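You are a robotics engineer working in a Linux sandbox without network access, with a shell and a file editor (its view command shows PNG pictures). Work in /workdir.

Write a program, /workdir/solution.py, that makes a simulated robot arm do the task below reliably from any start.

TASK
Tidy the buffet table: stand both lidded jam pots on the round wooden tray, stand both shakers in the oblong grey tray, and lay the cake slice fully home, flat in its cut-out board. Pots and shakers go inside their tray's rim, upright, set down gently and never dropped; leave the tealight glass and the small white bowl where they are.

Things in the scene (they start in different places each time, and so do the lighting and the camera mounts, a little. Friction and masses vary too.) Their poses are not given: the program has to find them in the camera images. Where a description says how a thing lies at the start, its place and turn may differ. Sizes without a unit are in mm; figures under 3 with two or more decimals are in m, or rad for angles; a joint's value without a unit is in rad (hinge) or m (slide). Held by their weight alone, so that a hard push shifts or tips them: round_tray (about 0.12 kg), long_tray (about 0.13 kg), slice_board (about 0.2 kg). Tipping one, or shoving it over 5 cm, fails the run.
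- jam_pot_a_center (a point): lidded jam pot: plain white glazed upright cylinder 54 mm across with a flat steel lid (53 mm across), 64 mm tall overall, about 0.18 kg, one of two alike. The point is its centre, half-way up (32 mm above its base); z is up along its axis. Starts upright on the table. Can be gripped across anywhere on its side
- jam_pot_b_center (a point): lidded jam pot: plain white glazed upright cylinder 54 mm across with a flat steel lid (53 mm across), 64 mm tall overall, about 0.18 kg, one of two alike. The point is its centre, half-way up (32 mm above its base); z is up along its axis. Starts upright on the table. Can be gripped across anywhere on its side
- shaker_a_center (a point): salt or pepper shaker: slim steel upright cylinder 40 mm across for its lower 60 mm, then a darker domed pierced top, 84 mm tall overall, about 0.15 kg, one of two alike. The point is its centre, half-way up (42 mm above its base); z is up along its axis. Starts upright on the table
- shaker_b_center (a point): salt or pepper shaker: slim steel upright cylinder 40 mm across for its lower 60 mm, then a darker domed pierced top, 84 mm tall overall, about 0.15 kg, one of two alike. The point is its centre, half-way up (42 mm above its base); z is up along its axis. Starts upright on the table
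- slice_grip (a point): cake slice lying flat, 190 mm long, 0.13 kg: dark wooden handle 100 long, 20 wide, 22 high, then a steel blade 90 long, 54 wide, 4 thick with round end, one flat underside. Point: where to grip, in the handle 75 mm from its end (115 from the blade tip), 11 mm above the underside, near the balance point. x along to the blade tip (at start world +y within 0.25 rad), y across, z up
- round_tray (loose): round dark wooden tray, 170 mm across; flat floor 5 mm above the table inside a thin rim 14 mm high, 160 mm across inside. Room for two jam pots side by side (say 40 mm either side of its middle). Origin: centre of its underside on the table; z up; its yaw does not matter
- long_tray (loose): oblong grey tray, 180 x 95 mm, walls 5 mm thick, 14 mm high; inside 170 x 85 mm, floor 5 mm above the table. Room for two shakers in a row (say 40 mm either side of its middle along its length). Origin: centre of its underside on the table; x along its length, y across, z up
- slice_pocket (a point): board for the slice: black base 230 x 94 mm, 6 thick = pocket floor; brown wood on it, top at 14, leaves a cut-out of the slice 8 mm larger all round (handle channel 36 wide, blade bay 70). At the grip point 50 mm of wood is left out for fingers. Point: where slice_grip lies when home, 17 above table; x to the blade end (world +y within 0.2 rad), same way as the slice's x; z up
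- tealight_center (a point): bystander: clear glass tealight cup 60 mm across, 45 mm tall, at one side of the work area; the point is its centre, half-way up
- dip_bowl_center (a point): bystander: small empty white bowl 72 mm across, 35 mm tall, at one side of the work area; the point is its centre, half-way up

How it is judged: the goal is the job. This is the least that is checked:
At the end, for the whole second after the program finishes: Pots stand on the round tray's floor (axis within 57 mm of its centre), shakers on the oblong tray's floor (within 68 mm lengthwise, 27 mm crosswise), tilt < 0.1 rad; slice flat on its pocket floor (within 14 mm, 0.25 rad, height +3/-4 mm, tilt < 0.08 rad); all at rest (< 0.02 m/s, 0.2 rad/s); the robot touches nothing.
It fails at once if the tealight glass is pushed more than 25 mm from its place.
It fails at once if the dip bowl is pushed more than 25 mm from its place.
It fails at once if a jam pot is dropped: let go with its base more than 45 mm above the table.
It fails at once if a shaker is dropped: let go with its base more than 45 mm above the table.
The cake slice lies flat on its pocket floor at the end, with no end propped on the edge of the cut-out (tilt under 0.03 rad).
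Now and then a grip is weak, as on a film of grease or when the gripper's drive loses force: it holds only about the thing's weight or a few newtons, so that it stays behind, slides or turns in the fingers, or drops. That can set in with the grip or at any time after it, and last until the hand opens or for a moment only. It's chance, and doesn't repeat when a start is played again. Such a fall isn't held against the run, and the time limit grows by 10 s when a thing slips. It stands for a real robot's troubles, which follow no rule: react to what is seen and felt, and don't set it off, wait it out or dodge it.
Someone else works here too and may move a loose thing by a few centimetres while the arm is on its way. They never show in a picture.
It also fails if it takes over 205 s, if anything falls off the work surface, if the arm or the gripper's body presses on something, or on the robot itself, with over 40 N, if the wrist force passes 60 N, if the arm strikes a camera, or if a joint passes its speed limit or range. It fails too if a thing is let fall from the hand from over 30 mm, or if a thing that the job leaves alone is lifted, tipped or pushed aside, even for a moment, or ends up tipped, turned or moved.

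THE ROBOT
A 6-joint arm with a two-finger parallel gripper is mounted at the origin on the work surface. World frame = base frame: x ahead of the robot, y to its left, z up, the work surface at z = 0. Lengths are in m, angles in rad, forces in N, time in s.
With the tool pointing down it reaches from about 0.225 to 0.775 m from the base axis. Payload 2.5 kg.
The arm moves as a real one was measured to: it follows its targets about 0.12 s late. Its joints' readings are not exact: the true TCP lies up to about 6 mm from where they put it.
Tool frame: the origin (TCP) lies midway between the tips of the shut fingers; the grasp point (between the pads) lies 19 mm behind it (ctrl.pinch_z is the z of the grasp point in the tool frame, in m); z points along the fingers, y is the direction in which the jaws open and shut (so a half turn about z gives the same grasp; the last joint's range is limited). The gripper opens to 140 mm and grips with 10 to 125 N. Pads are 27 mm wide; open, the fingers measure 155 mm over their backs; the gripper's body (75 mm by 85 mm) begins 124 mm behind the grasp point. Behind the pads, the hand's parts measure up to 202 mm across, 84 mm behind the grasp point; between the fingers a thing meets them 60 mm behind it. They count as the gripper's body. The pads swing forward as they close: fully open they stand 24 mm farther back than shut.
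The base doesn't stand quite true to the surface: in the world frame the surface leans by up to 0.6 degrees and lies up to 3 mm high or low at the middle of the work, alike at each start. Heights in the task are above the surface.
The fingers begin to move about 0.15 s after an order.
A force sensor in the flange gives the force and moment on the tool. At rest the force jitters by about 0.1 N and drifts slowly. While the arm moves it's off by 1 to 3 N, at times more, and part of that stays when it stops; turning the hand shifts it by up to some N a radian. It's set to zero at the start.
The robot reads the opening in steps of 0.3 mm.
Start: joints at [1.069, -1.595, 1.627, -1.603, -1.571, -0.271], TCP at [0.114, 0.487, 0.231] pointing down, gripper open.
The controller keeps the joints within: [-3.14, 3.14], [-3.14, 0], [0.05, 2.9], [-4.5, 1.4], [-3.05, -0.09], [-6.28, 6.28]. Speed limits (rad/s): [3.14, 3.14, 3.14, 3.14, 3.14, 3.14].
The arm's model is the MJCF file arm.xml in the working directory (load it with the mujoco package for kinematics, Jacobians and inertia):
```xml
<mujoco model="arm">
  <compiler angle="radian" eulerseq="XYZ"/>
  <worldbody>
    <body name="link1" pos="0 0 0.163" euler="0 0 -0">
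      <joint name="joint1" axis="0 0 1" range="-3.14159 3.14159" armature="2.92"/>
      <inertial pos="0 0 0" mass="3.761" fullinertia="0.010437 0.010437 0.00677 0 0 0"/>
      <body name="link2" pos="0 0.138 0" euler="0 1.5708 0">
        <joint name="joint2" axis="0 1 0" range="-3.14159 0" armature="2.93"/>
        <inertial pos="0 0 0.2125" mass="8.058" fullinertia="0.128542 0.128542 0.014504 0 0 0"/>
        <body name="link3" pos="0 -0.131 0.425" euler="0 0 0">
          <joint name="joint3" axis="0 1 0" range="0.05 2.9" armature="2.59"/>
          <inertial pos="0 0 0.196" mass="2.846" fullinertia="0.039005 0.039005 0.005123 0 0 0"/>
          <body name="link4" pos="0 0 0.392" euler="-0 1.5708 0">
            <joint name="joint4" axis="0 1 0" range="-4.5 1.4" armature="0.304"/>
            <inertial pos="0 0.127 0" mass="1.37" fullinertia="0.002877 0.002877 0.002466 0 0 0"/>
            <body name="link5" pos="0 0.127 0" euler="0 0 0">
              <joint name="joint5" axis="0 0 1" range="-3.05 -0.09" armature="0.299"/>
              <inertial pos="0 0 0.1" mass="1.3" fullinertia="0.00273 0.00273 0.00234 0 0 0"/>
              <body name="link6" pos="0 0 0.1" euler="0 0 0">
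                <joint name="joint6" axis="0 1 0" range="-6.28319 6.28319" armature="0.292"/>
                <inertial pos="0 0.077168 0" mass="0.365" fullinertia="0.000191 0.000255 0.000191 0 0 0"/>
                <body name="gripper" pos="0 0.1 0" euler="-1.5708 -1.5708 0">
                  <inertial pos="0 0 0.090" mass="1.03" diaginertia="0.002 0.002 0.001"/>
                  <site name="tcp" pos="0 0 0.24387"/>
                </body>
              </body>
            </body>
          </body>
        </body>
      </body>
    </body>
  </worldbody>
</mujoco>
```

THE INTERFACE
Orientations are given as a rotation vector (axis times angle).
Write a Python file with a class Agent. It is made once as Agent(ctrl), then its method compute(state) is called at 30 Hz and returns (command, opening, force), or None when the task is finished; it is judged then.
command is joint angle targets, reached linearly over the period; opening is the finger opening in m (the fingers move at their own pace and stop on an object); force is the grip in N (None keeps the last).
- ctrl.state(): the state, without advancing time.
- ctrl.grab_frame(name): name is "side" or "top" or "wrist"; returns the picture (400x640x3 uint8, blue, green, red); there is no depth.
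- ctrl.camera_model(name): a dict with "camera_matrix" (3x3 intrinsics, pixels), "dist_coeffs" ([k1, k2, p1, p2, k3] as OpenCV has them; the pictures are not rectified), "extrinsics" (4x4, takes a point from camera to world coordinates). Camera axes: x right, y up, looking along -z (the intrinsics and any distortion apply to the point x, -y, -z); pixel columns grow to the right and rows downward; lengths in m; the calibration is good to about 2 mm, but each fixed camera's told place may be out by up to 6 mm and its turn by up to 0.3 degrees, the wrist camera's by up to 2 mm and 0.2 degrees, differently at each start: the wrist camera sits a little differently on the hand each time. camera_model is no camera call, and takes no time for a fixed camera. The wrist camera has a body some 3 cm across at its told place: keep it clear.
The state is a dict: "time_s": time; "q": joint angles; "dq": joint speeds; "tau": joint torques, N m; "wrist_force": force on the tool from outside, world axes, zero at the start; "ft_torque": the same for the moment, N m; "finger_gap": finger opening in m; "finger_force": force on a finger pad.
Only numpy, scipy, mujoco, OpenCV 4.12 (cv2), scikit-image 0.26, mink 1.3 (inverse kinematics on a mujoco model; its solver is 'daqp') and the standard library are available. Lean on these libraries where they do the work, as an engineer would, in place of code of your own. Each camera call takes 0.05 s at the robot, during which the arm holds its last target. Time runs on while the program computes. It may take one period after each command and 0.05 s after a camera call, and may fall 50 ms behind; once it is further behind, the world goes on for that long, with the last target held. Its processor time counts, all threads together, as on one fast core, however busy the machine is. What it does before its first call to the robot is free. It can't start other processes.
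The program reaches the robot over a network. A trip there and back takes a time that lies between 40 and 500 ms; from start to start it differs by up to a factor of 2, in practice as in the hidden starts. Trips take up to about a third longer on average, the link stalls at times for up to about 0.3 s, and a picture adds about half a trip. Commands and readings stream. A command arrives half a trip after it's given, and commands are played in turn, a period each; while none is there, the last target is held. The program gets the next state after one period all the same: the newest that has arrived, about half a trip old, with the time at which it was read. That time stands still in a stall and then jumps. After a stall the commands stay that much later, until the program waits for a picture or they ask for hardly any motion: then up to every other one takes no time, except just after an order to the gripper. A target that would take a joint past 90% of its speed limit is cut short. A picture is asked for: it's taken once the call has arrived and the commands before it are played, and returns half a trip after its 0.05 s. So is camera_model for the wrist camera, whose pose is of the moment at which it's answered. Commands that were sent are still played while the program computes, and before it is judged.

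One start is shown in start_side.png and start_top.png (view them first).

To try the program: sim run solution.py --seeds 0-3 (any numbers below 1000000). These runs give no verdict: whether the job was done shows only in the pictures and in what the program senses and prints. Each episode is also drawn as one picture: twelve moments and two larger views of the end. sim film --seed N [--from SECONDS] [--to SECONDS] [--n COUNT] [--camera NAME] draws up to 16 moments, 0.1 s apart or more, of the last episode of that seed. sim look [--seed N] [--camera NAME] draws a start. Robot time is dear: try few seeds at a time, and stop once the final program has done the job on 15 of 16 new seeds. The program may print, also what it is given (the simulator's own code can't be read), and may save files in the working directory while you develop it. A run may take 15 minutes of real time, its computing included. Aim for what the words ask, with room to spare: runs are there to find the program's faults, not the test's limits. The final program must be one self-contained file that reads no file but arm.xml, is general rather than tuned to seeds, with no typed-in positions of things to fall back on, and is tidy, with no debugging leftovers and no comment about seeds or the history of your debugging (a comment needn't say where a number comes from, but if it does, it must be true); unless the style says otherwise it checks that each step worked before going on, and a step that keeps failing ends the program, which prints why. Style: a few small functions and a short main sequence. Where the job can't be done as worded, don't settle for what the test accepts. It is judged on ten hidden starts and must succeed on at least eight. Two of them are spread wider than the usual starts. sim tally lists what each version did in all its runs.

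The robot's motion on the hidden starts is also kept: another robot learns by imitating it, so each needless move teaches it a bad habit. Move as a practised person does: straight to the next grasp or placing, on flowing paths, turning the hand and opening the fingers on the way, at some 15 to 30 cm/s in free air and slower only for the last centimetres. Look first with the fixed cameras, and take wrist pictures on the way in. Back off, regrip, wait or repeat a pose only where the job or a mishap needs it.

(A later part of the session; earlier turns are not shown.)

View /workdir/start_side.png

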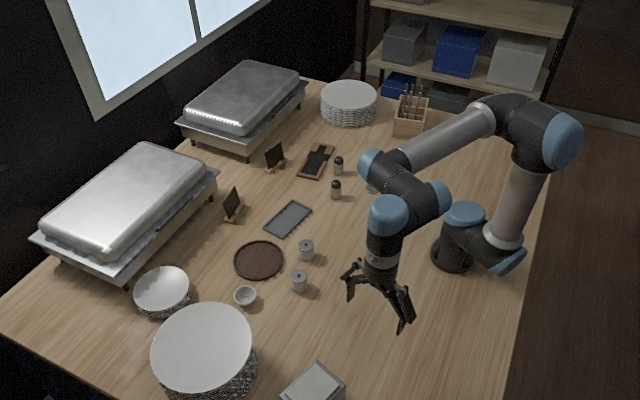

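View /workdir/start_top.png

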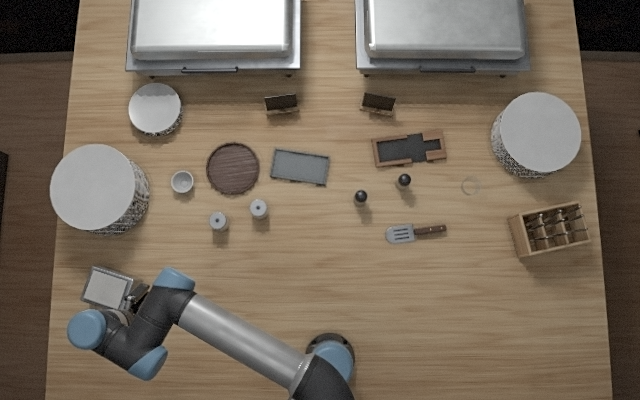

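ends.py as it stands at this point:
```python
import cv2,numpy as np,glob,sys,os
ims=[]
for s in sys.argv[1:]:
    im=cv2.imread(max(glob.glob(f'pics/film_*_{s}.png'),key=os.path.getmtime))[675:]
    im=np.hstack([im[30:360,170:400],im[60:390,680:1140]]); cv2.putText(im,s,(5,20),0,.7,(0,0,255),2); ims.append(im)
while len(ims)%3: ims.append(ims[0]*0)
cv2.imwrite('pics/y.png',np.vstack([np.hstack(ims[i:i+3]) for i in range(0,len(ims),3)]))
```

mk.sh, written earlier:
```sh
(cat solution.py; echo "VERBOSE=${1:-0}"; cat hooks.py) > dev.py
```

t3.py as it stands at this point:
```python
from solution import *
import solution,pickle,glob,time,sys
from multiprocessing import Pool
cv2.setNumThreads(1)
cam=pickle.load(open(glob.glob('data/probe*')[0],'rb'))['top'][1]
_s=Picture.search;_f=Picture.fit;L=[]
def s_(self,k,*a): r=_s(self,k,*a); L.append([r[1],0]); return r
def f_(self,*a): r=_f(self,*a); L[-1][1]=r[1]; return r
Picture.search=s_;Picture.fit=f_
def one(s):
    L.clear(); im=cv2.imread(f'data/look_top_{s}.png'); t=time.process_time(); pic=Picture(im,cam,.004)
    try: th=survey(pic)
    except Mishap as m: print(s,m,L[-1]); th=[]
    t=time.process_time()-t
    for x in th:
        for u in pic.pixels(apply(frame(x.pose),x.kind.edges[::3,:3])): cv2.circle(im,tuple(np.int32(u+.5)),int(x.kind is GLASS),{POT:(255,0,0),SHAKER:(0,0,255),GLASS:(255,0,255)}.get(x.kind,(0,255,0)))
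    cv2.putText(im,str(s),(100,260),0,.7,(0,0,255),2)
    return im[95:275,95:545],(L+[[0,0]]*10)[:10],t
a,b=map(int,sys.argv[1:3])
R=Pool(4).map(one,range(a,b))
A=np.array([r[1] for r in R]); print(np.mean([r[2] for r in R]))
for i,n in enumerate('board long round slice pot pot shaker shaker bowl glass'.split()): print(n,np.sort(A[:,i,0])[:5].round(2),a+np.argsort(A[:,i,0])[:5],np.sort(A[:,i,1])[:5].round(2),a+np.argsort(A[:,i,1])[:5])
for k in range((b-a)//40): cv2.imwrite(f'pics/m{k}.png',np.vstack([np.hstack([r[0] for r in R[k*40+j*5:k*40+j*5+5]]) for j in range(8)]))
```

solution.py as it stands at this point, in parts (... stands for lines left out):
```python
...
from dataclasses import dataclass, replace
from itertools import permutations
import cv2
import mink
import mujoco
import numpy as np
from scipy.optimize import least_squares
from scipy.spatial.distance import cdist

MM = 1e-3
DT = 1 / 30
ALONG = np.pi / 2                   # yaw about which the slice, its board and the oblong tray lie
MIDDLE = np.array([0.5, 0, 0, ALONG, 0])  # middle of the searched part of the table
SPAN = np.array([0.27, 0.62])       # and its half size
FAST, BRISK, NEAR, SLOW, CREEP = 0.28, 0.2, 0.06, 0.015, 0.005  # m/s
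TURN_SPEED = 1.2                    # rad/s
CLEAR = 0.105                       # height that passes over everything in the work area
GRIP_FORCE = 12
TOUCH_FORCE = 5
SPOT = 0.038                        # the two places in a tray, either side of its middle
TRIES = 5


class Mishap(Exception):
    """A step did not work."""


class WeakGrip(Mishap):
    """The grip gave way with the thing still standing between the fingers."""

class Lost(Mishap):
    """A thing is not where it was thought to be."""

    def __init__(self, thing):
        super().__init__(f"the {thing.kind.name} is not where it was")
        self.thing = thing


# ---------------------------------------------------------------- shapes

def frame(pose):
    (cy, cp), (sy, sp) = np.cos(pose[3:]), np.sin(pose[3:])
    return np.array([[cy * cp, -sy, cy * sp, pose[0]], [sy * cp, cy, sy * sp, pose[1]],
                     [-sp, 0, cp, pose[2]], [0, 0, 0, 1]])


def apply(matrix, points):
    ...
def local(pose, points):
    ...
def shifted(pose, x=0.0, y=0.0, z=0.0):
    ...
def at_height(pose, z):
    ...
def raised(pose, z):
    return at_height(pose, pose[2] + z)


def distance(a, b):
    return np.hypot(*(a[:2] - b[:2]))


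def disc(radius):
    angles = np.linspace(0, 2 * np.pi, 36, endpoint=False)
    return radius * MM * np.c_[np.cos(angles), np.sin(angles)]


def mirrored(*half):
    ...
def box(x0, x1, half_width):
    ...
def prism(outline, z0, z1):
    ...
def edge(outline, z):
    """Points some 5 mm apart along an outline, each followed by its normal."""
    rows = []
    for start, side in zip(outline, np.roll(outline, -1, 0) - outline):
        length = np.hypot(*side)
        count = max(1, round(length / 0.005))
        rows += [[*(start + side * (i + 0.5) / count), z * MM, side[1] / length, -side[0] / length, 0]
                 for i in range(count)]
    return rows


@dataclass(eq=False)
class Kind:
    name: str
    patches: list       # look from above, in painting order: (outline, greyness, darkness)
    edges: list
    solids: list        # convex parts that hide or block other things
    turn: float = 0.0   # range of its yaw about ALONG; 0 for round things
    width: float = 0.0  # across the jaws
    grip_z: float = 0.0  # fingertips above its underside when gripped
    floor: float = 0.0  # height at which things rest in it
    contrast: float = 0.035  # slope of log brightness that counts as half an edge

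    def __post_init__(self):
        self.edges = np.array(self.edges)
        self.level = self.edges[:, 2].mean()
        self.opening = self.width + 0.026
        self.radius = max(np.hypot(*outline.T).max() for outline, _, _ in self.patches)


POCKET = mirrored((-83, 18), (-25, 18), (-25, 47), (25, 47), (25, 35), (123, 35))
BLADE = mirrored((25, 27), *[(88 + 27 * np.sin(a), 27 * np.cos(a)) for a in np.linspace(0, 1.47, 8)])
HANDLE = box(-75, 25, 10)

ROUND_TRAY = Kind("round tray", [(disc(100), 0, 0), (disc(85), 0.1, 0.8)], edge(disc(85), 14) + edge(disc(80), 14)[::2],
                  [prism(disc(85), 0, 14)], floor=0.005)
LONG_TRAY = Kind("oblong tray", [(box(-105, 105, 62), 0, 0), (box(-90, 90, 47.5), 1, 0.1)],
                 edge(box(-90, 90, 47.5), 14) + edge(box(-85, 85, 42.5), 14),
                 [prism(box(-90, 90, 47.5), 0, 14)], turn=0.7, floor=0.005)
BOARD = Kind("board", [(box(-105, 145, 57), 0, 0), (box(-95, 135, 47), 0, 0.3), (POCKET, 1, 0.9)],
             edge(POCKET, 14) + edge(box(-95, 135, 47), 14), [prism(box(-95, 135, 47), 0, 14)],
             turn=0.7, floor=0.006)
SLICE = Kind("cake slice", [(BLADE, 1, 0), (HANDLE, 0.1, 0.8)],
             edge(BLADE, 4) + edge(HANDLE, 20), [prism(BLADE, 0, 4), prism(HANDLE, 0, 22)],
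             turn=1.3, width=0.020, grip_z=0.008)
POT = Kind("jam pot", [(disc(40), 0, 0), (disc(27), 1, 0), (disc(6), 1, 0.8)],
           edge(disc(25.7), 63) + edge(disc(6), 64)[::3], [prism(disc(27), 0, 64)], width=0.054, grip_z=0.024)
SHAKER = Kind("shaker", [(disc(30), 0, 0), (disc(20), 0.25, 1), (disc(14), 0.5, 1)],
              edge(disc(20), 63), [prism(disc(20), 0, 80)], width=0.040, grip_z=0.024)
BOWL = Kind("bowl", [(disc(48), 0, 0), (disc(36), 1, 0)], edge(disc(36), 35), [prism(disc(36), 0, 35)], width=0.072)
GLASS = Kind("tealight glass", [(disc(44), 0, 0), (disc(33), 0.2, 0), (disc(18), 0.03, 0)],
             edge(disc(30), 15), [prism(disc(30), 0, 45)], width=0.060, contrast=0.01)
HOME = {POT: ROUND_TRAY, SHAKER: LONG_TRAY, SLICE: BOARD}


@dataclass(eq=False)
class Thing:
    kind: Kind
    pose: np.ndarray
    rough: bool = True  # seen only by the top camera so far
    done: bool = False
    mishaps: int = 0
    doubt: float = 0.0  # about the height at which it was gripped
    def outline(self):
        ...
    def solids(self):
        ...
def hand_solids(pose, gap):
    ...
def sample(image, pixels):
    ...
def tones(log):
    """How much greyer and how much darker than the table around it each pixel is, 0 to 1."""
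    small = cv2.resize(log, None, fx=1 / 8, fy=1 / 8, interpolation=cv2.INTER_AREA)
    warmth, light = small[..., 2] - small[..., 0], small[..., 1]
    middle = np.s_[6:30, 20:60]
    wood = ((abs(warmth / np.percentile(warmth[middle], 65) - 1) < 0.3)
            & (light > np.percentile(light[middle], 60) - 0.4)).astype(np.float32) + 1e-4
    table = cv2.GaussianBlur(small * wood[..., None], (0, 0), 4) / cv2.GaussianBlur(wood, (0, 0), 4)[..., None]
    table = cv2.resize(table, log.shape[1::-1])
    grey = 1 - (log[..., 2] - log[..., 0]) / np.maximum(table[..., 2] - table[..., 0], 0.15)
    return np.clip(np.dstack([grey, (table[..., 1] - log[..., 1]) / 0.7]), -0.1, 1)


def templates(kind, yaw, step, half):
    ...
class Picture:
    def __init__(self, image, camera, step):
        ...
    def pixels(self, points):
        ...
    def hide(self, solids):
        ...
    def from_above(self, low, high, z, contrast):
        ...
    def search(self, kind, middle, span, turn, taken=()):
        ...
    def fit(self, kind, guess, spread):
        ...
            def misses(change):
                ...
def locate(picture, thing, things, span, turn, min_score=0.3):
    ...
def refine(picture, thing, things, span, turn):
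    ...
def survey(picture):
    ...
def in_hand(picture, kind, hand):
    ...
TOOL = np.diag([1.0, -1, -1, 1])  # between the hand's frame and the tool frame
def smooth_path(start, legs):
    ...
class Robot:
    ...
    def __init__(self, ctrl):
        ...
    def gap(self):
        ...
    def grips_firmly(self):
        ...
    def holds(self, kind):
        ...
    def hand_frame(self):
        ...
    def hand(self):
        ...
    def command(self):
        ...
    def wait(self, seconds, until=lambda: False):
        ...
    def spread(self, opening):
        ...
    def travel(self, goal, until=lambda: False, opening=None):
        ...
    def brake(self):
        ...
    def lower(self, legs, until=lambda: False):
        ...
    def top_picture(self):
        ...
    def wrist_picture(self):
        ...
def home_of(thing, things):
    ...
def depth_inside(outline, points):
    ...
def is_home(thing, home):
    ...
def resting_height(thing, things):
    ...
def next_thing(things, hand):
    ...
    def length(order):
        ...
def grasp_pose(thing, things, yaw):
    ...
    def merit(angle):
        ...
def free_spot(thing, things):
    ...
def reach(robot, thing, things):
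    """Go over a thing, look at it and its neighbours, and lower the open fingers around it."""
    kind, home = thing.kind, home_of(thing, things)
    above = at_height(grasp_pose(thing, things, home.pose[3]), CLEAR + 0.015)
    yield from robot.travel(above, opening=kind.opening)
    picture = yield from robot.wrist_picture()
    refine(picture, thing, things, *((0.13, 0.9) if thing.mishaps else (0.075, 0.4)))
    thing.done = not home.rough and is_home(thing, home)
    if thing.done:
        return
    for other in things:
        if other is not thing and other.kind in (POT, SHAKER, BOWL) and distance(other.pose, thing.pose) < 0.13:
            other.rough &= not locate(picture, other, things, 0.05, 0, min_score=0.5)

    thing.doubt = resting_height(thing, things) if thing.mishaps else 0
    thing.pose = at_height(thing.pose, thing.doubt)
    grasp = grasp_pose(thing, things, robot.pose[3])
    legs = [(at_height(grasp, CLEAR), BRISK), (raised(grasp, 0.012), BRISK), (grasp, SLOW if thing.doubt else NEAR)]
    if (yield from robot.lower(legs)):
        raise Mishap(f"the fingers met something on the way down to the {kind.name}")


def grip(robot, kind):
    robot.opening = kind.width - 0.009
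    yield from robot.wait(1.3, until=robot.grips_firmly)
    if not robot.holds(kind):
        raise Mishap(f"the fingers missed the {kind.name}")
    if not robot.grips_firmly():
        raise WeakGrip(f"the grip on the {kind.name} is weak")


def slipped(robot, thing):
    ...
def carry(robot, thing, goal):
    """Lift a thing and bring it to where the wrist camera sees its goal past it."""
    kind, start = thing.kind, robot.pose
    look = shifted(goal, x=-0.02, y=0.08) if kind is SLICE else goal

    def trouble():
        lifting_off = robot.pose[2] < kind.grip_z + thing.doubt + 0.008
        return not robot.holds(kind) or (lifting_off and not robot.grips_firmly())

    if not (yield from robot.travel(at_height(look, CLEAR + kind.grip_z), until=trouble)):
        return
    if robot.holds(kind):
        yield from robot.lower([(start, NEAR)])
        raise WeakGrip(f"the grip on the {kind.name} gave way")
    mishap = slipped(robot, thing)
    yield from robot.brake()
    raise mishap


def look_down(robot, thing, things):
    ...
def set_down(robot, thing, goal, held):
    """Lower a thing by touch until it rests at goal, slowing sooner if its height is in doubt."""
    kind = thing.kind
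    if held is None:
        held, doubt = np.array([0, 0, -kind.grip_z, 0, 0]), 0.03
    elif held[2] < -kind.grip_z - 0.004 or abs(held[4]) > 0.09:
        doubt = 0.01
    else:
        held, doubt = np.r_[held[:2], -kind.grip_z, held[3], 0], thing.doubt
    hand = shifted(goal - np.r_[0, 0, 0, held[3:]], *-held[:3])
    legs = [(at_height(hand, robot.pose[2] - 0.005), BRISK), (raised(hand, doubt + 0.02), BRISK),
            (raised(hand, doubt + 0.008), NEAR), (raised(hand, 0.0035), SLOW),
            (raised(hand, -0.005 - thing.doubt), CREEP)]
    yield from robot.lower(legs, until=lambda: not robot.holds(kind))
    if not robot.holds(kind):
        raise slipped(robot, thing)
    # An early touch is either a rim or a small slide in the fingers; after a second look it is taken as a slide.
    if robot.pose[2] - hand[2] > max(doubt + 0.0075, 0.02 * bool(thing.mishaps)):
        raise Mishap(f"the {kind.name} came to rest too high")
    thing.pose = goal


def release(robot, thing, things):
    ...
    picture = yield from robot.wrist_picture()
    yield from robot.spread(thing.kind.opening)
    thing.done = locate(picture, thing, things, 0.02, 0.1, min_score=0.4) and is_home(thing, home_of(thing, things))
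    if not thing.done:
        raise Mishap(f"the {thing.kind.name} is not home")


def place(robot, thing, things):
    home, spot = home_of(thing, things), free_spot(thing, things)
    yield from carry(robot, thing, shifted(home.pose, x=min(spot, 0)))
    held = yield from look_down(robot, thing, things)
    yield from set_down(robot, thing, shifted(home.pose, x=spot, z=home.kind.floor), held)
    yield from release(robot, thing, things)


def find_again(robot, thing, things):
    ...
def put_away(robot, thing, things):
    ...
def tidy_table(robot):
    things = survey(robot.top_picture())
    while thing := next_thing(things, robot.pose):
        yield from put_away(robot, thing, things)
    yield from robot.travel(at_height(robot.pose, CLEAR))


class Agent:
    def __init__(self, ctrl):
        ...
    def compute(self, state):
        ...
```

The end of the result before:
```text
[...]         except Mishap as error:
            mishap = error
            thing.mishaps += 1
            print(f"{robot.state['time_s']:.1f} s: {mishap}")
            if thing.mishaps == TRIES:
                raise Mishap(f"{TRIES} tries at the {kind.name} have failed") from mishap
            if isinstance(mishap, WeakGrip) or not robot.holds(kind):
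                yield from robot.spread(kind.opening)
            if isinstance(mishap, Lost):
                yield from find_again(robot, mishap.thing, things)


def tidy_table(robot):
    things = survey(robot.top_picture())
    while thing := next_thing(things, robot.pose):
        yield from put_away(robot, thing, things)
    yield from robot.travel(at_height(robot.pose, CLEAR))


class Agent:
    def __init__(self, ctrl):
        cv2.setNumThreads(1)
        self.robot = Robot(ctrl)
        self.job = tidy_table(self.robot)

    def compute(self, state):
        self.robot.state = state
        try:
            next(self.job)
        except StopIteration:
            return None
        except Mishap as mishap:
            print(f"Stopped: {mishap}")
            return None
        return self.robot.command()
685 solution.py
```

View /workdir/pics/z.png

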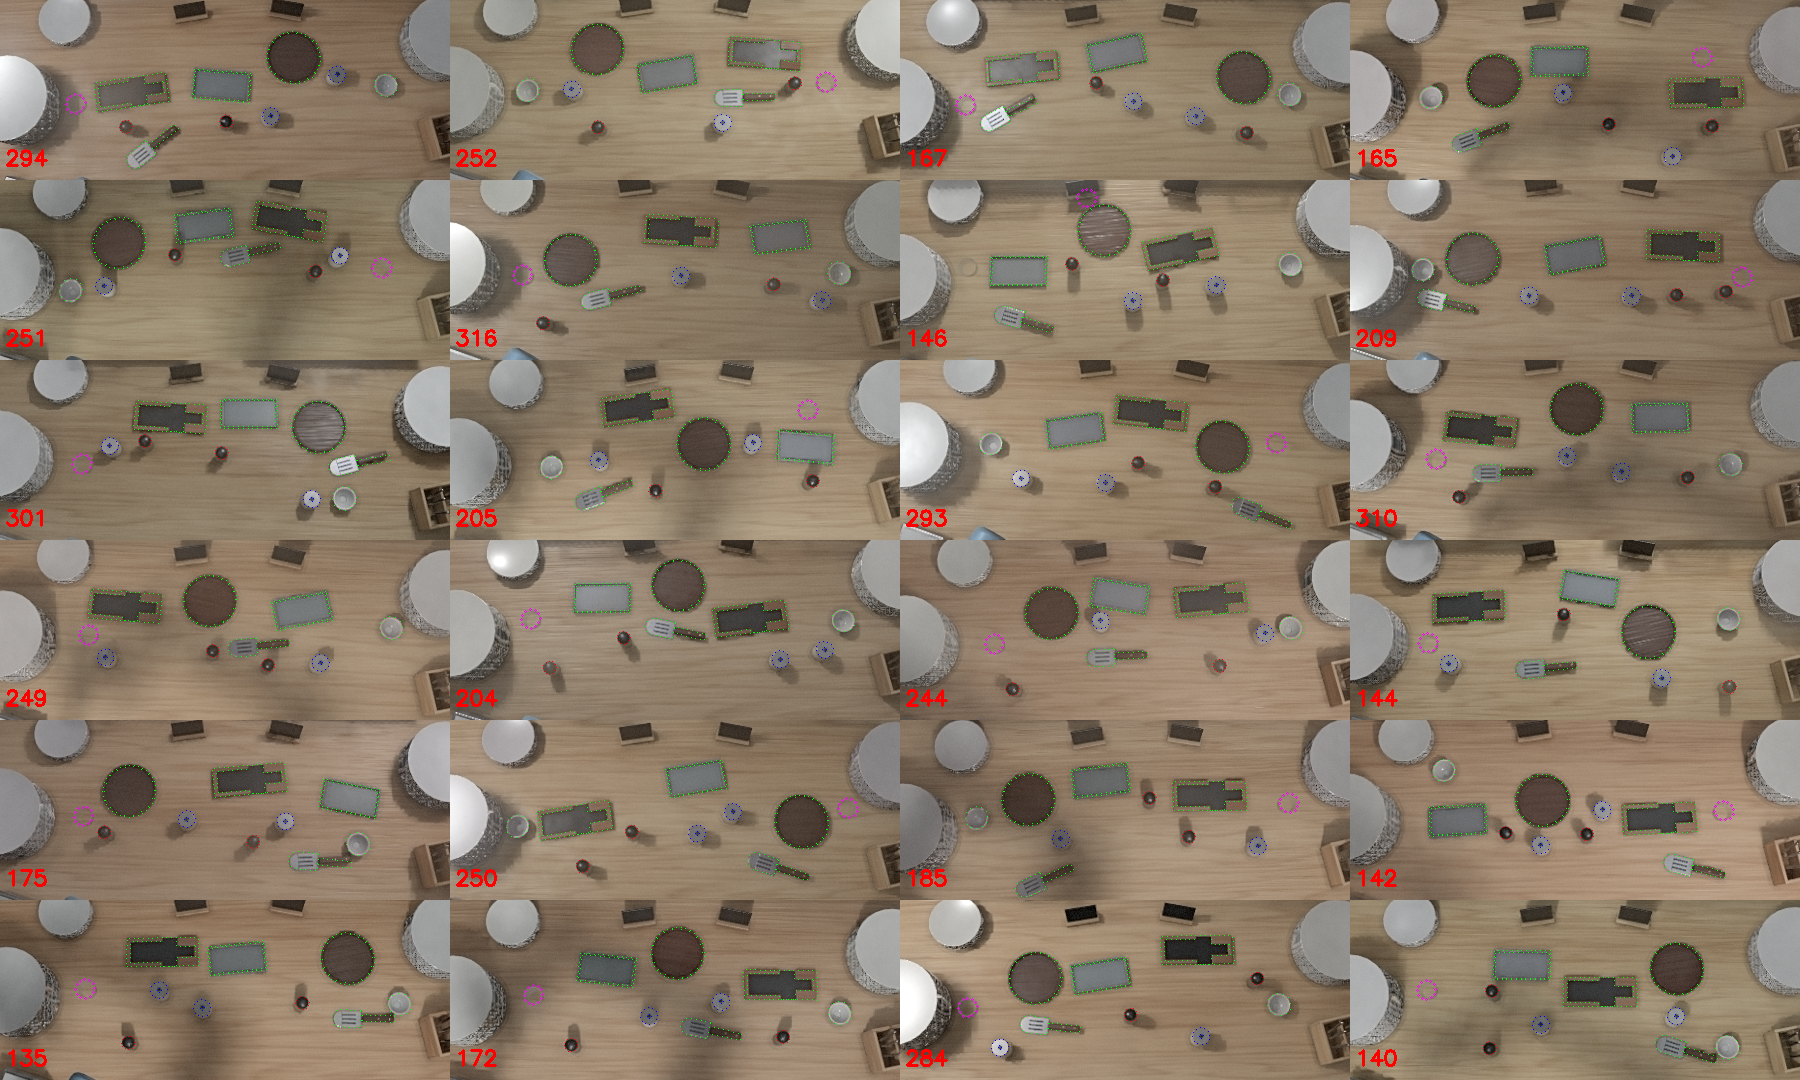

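```bash
cd /workdir; python - <<'E'
s=open('solution.py').read()
def rep(a,b):
    global s
    assert a in s,a
    s=s.replace(a,b)
a=s.index('ALONG = '); b=s.index('class Mishap')
s=s[:a]+'''ALONG = np.pi / 2                         # yaw about which the slice, its board and the oblong tray lie
MIDDLE = np.array([0.5, 0, 0, ALONG, 0])  # middle of the searched part of the table
SPAN = np.array([0.27, 0.62])             # and its half size
CLEAR = 0.105                             # height that passes over all the loose things
HOVER = 0.12                              # height at which the empty hand travels and looks
SPOT = 0.038                              # the two places in a tray, either side of its middle
FAST, BRISK, NEAR, SLOW, CREEP = 0.28, 0.2, 0.06, 0.015, 0.005  # m/s
TURN_SPEED = 1.2                          # rad/s
GRIP_FORCE, TOUCH_FORCE = 12, 5           # N
TRIES = 5                                 # for each thing


'''+s[b:]
rep("home.pose[3]), CLEAR + 0.015)","home.pose[3]), HOVER)")
rep("    yield from robot.travel(at_height(robot.pose, CLEAR))\n","    yield from robot.travel(at_height(robot.pose, HOVER))\n    print(\"Done: all five things were seen in their places.\")\n")
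rep("each pixel is, 0 to 1.","each pixel is, up to 1.")
rep("# ---------------------------------------------------------------- shapes\n","# ---------------------------------------------------------------- poses\n")
rep("def disc(radius):","# ---------------------------------------------------------------- shapes (given in mm, kept in m)\n\ndef disc(radius):")
rep('''"""Points some 5 mm apart along''','''"""Points at most some 5 mm apart along''')
s=s.replace("Points at most some 5 mm apart along an outline, each","Closely spaced points along an outline at height z, each")
a=s.index('    patches: list'); b=s.index('    def __post_init__')
s=s[:a]+'''    patches: list            # its look from above, in painting order: (outline, greyness, darkness)
    edges: list
    solids: list             # convex parts that hide other things
    turn: float = 0.0        # searched range of its yaw about ALONG; 0 for round things
    width: float = 0.0       # across the jaws; 0 for the trays and the board
    grip_z: float = 0.0      # fingertips above its underside when gripped
    floor: float = 0.0       # height at which things rest in it
    contrast: float = 0.035  # slope of log brightness that counts as half an edge

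'''+s[b:]
rep("    doubt: float = 0.0  # about the height at which it was gripped","    doubt: float = 0.0  # how unsure the height is at which it was gripped")
rep('''    thing.doubt = resting_height(thing, things) if thing.mishaps else 0
    thing.pose = at_height(thing.pose, thing.doubt)
''','''    height = resting_height(thing, things) if thing.mishaps else 0
    thing.pose, thing.doubt = at_height(thing.pose, height), height
''')
rep('''    refine(picture, thing, things, *((0.13, 0.9) if thing.mishaps else (0.075, 0.4)))
''','''    span, turn = (0.13, 0.9) if thing.mishaps else (0.075, 0.4)
    refine(picture, thing, things, span, turn)
''')
rep('''def grip(robot, kind):
''','''def grip(robot, kind):
    """Shut the fingers, though only to a little under the thing's width in case it slips out."""
''')
rep("after a second look it is taken as a slide.","on a later try it is taken as a slide.")
rep('''    look = shifted(goal, x=-0.02, y=0.08) if kind is SLICE else goal
''','''    look = shifted(goal, x=-0.02, y=0.08) if kind is SLICE else goal  # the blade would hide the board
''')
rep('''def place(robot, thing, things):
''','''def place(robot, thing, things):
    """Carry, look, set down, let go. The look stays short of a spot from which the hand would hide the tray."""
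''')
open('solution.py','w').write(s)
E
python -c "import solution"; awk 'length>120' solution.py; python -m pyflakes solution.py 2>&1 | head -3; sim run solution.py --seeds 7100-7107 | grep -v drawn; python ends.py $(seq 7100 7107)
```

View /workdir/pics/y.png

```text
seed 7100: ran (47.83 s, 1.0 s of it while the program computed)
  peaks (forces smoothed over 0.04 s; joint_speed as a share of its limit): {'wrist_N': 27.9, 'joint_speed': 0.37}; upsets: ['jam_pot_a was moved 24 mm at 3.8 s']
  printed:
    Done: all five things were seen in their places.
seed 7101: ran (54.83 s, 1.09 s of it while the program computed)
  peaks (forces smoothed over 0.04 s; joint_speed as a share of its limit): {'wrist_N': 14.01, 'joint_speed': 0.33}
  printed:
    15.1 s: the shaker slipped out of the fingers
    36.4 s: the jam pot slipped out of the fingers
    Done: all five things were seen in their places.
seed 7102: ran (49.53 s, 1.18 s of it while the program computed)
  peaks (forces smoothed over 0.04 s; joint_speed as a share of its limit): {'wrist_N': 13.87, 'joint_speed': 0.27}; upsets: ['jam_pot_a was moved 29 mm at 7.0 s']
  printed:
    Done: all five things were seen in their places.
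seed 7103: ran (56.74 s, 1.27 s of it while the program computed)
  peaks (forces smoothed over 0.04 s; joint_speed as a share of its limit): {'wrist_N': 18.16, 'joint_speed': 0.42}
  printed:
    14.9 s: the jam pot slipped out of the fingers
    46.3 s: the cake slice slipped out of the fingers
    Done: all five things were seen in their places.
seed 7104: ran (47.68 s, 1.16 s of it while the program computed)
  peaks (forces smoothed over 0.04 s; joint_speed as a share of its limit): {'wrist_N': 14.63, 'joint_speed': 0.27}
  printed:
    Done: all five things were seen in their places.
seed 7105: ran (61.49 s, 1.14 s of it while the program computed)
  peaks (forces smoothed over 0.04 s; joint_speed as a share of its limit): {'wrist_N': 20.62, 'joint_speed': 0.28}; upsets: ['jam_pot_a was moved 20 mm at 3.4 s']
  printed:
    6.3 s: the jam pot slipped out of the fingers
    38.6 s: the shaker slipped out of the fingers
    Done: all five things were seen in their places.
seed 7106: ran (54.67 s, 1.27 s of it while the program computed)
  peaks (forces smoothed over 0.04 s; joint_speed as a share of its limit): {'wrist_N': 18.43, 'joint_speed': 0.26}
  printed:
    35.0 s: the shaker slipped out of the fingers
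    Done: all five things were seen in their places.
seed 7107: ran (49.29 s, 1.13 s of it while the program computed)
  peaks (forces smoothed over 0.04 s; joint_speed as a share of its limit): {'wrist_N': 18.21, 'joint_speed': 0.28}
  printed:
    Done: all five things were seen in their places.
8 run
```

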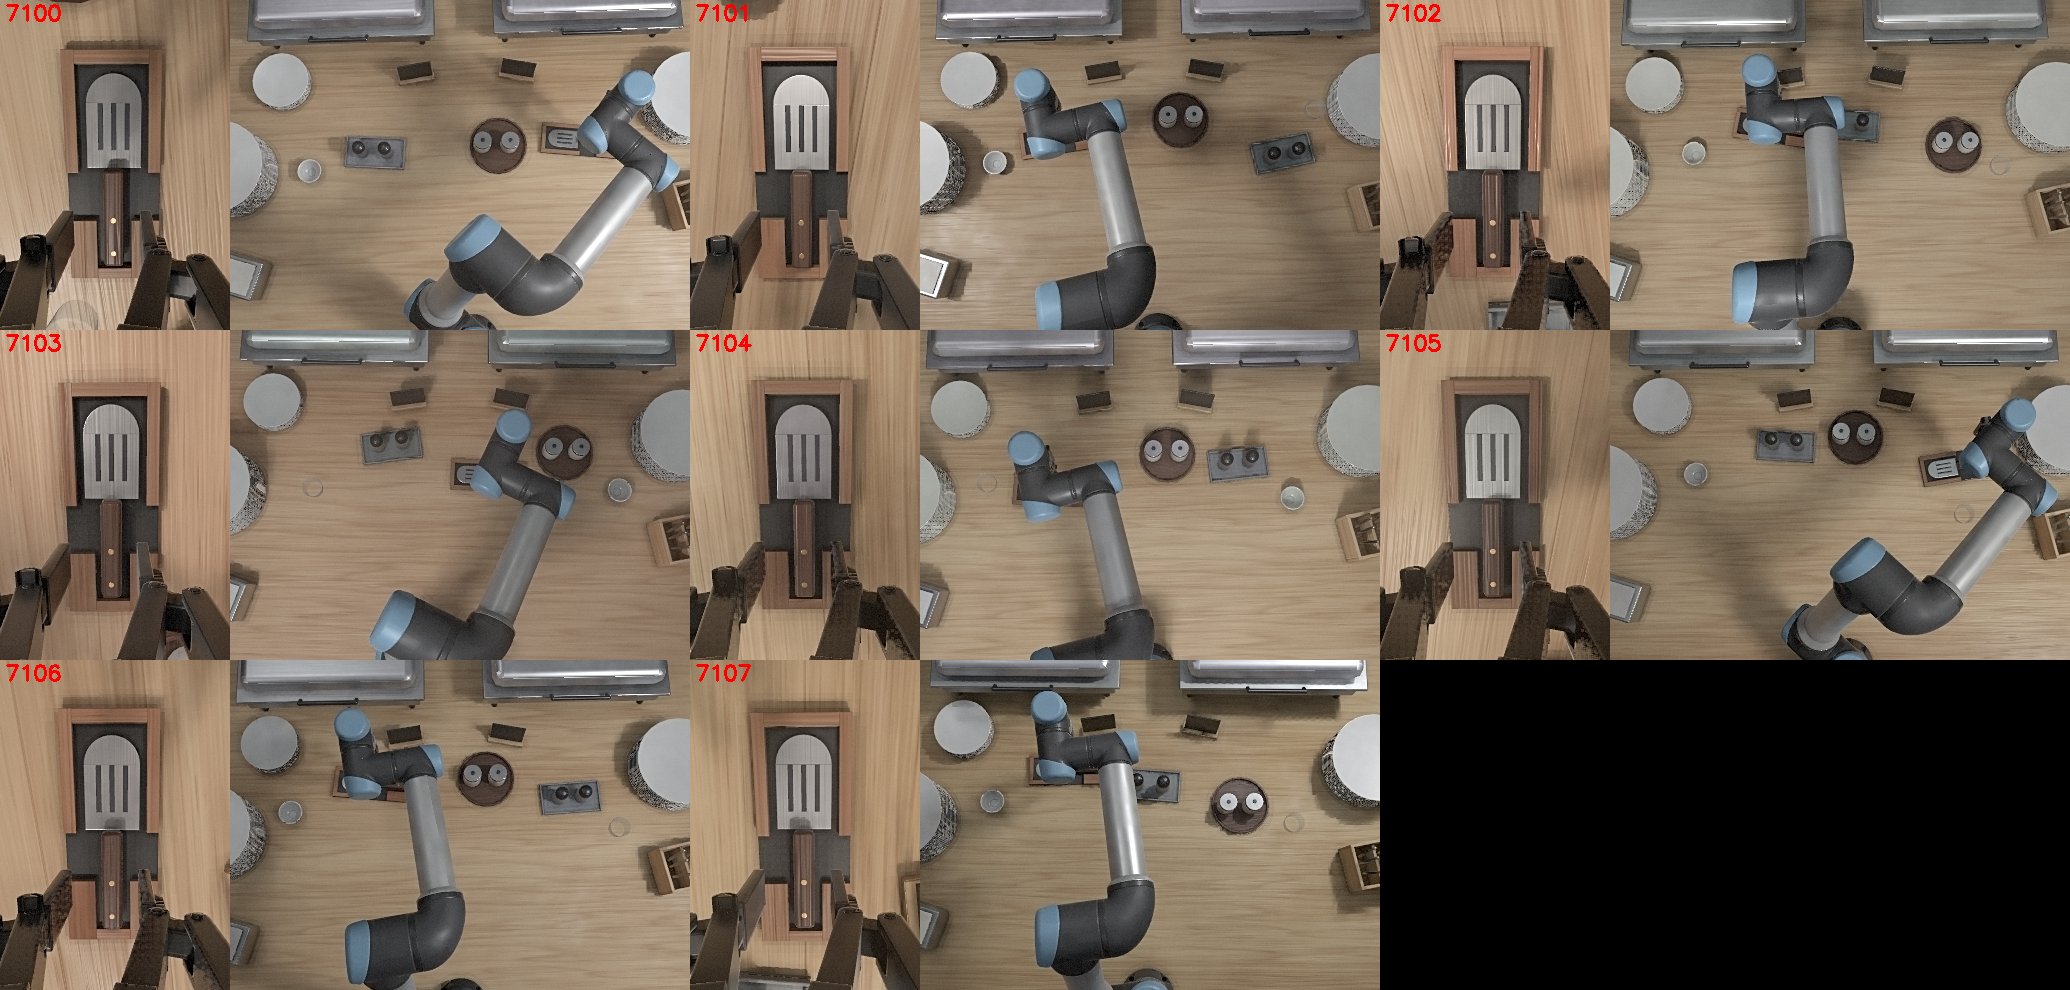

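```bash
cd /workdir; sim run solution.py --seeds 7108-7115 | grep -v drawn; python ends.py $(seq 7108 7115); sim film --seed 7102 --from 46 --to 49 --n 2 --camera side; sim tally
```

View /workdir/pics/y.png

```text
seed 7108: ran (51.3 s, 1.16 s of it while the program computed)
  peaks (forces smoothed over 0.04 s; joint_speed as a share of its limit): {'wrist_N': 21.83, 'joint_speed': 0.26}
  printed:
    Done: all five things were seen in their places.
seed 7109: ran (51.37 s, 1.18 s of it while the program computed)
  peaks (forces smoothed over 0.04 s; joint_speed as a share of its limit): {'wrist_N': 29.91, 'joint_speed': 0.29}
  printed:
    32.6 s: the shaker slipped out of the fingers
    Done: all five things were seen in their places.
seed 7110: ran (48.97 s, 1.21 s of it while the program computed)
  peaks (forces smoothed over 0.04 s; joint_speed as a share of its limit): {'wrist_N': 18.64, 'joint_speed': 0.32}; upsets: ['jam_pot_a was moved 19 mm at 3.1 s']
  printed:
    Done: all five things were seen in their places.
seed 7111: ran (49.79 s, 1.14 s of it while the program computed)
  peaks (forces smoothed over 0.04 s; joint_speed as a share of its limit): {'wrist_N': 18.09, 'joint_speed': 0.37}; upsets: ['jam_pot_a was moved 31 mm at 6.3 s']
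  printed:
    Done: all five things were seen in their places.
seed 7112: ran (46.76 s, 1.21 s of it while the program computed)
  peaks (forces smoothed over 0.04 s; joint_speed as a share of its limit): {'wrist_N': 13.62, 'joint_speed': 0.31}; upsets: ['jam_pot_a was moved 24 mm at 2.3 s']
  printed:
    Done: all five things were seen in their places.
seed 7113: ran (51.24 s, 1.22 s of it while the program computed)
  peaks (forces smoothed over 0.04 s; joint_speed as a share of its limit): {'wrist_N': 16.97, 'joint_speed': 0.28}
  printed:
    15.5 s: the shaker slipped out of the fingers
    Done: all five things were seen in their places.
seed 7114: ran (47.54 s, 1.23 s of it while the program computed)
  peaks (forces smoothed over 0.04 s; joint_speed as a share of its limit): {'wrist_N': 15.69, 'joint_speed': 0.27}
  printed:
    Done: all five things were seen in their places.
seed 7115: ran (54.47 s, 1.23 s of it while the program computed)
  peaks (forces smoothed over 0.04 s; joint_speed as a share of its limit): {'wrist_N': 15.12, 'joint_speed': 0.29}; upsets: ['jam_pot_a was moved 15 mm at 7.3 s']
  printed:
    16.8 s: the jam pot slipped out of the fingers
    Done: all five things were seen in their places.
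8 run
picture: /workdir/pics/part_4_7102.png
version 1, probe.py: 1 runs, on seeds 2; peak wrist force 0 N, highest fall 0 mm, largest shift of a thing to be left alone 0 mm
version 2, col.py: 1 runs, on seeds 22; peak wrist force 60 N, highest fall 1 mm, largest shift of a thing to be left alone 0 mm
version 3, col.py: 1 runs, on seeds 14; peak wrist force 60 N, highest fall 0 mm, largest shift of a thing to be left alone 0 mm
version 4, dev.py: 2 runs, on seeds 0-1; peak wrist force 40 N, highest fall 0 mm, largest shift of a thing to be left alone 0 mm
version 5, dev.py: 8 runs, on seeds 3-10; peak wrist force 23 N, highest fall 0 mm, largest shift of a thing to be left alone 0 mm
version 6, dev2.py: 1 runs, on seeds 25; peak wrist force 37 N, highest fall 0 mm, largest shift of a thing to be left alone 0 mm
version 7, dev.py: 2 runs, on seeds 36,38; peak wrist force 33 N, highest fall 0 mm, largest shift of a thing to be left alone 0 mm
version 8, dev.py: 8 runs, on seeds 200-207; peak wrist force 25 N, highest fall 0 mm, largest shift of a thing to be left alone 0 mm
version 9, solution.py as it stands: 16 runs, on seeds 7100-7115; peak wrist force 30 N, highest fall 0 mm, largest shift of a thing to be left alone 0 mm
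```

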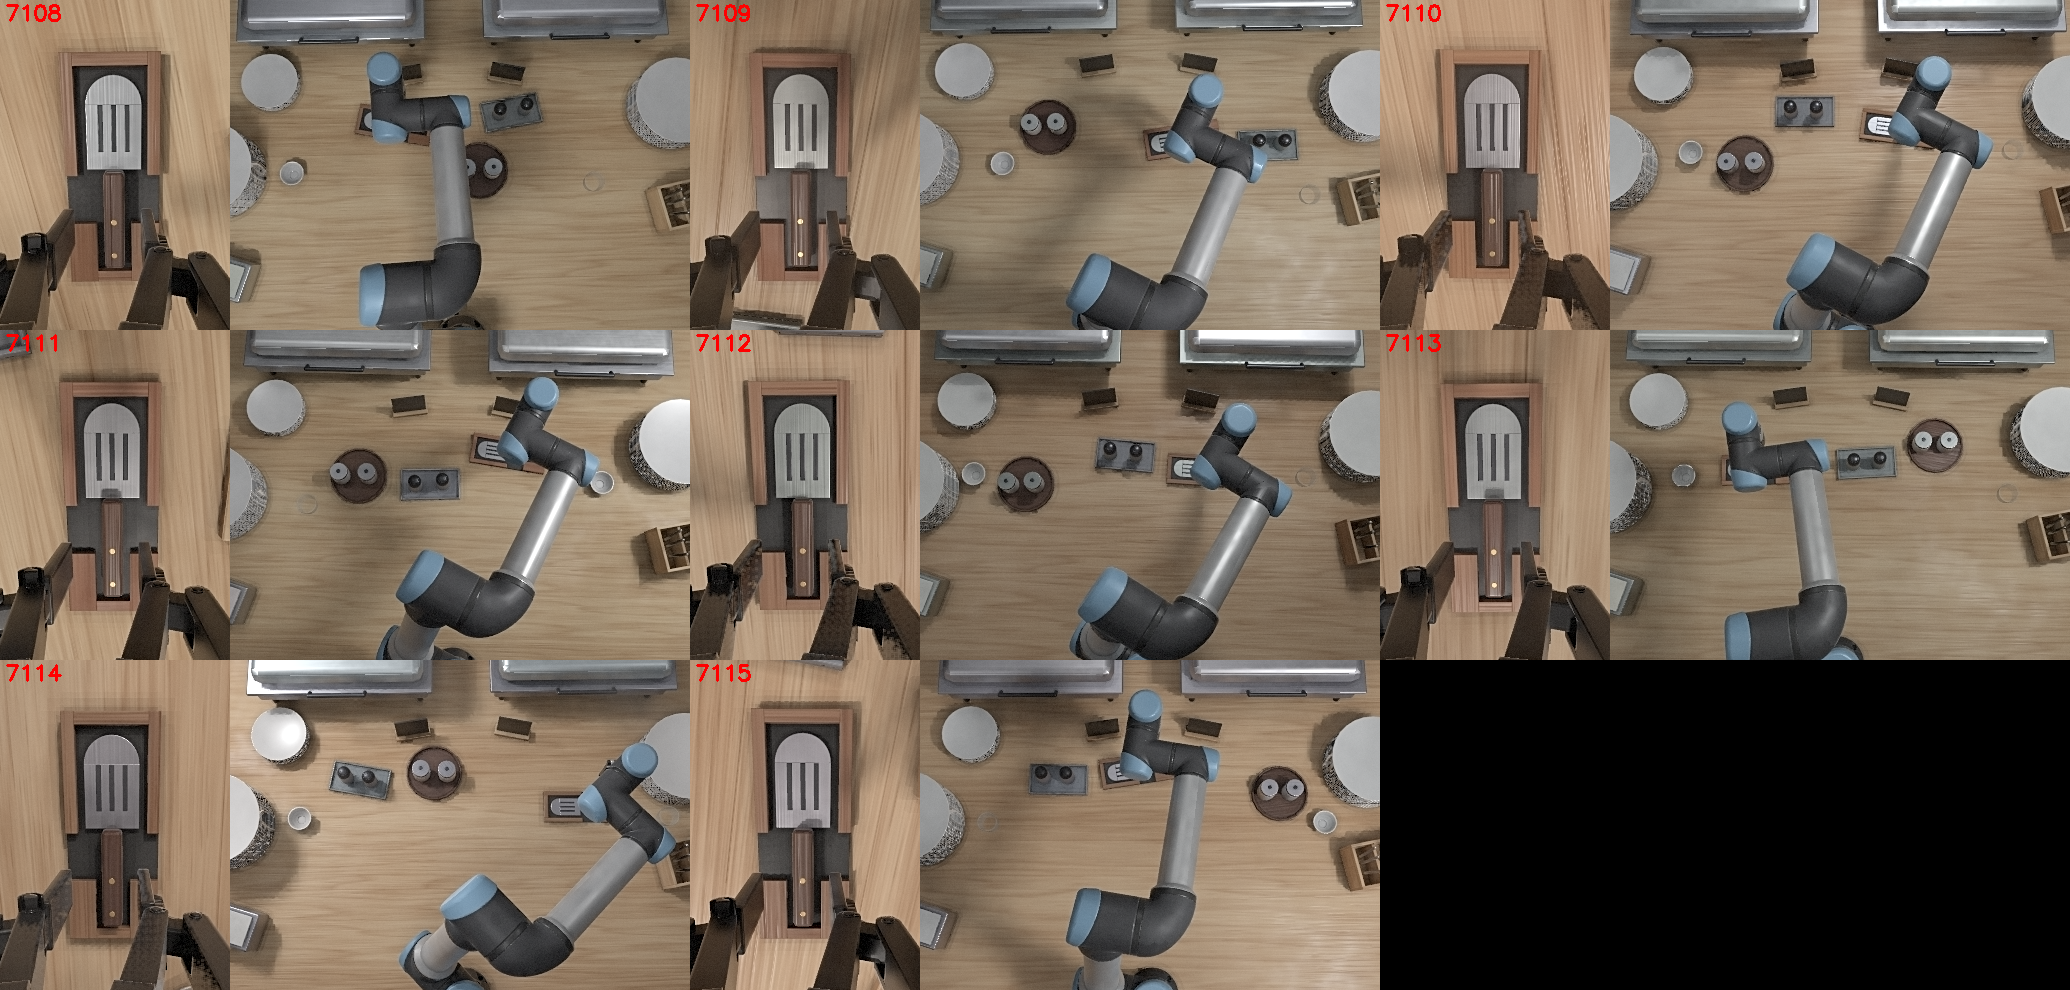

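```bash
cd /workdir; sim film --seed 7102 --from 40 --to 49.4 --n 4 --camera top; mkdir -p /tmp/dev && for f in *.py mk.sh data __pycache__; do [ $f != solution.py ] && mv $f /tmp/dev/; done; ls; sim tally | tail -1
```

View /workdir/pics/part_5_7102.png

```text
picture: /workdir/pics/part_5_7102.png
arm.xml
pics
solution.py
start_side.png
start_top.png
version 9, solution.py as it stands: 16 runs, on seeds 7100-7115; peak wrist force 30 N, highest fall 0 mm, largest shift of a thing to be left alone 0 mm
mv: cannot stat '__pycache__': No such file or directory
```

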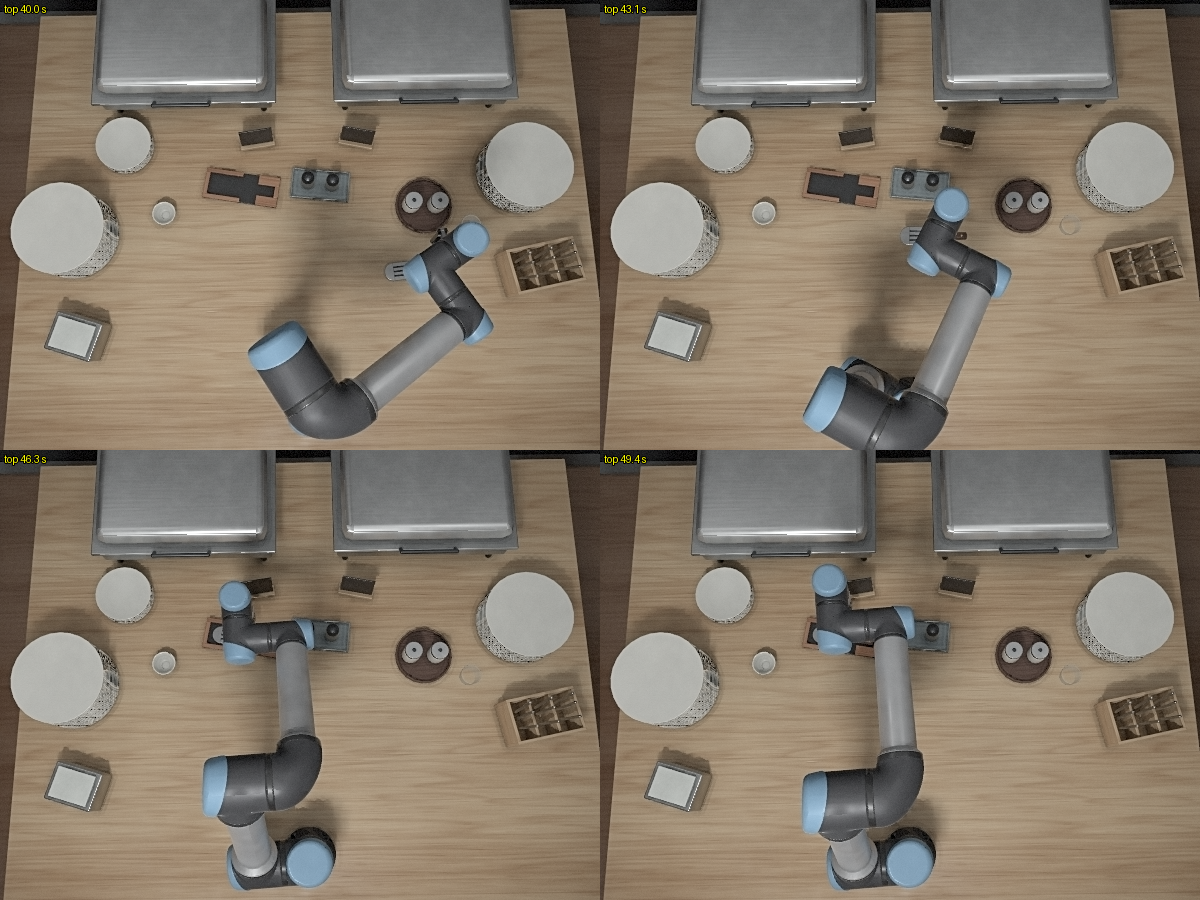

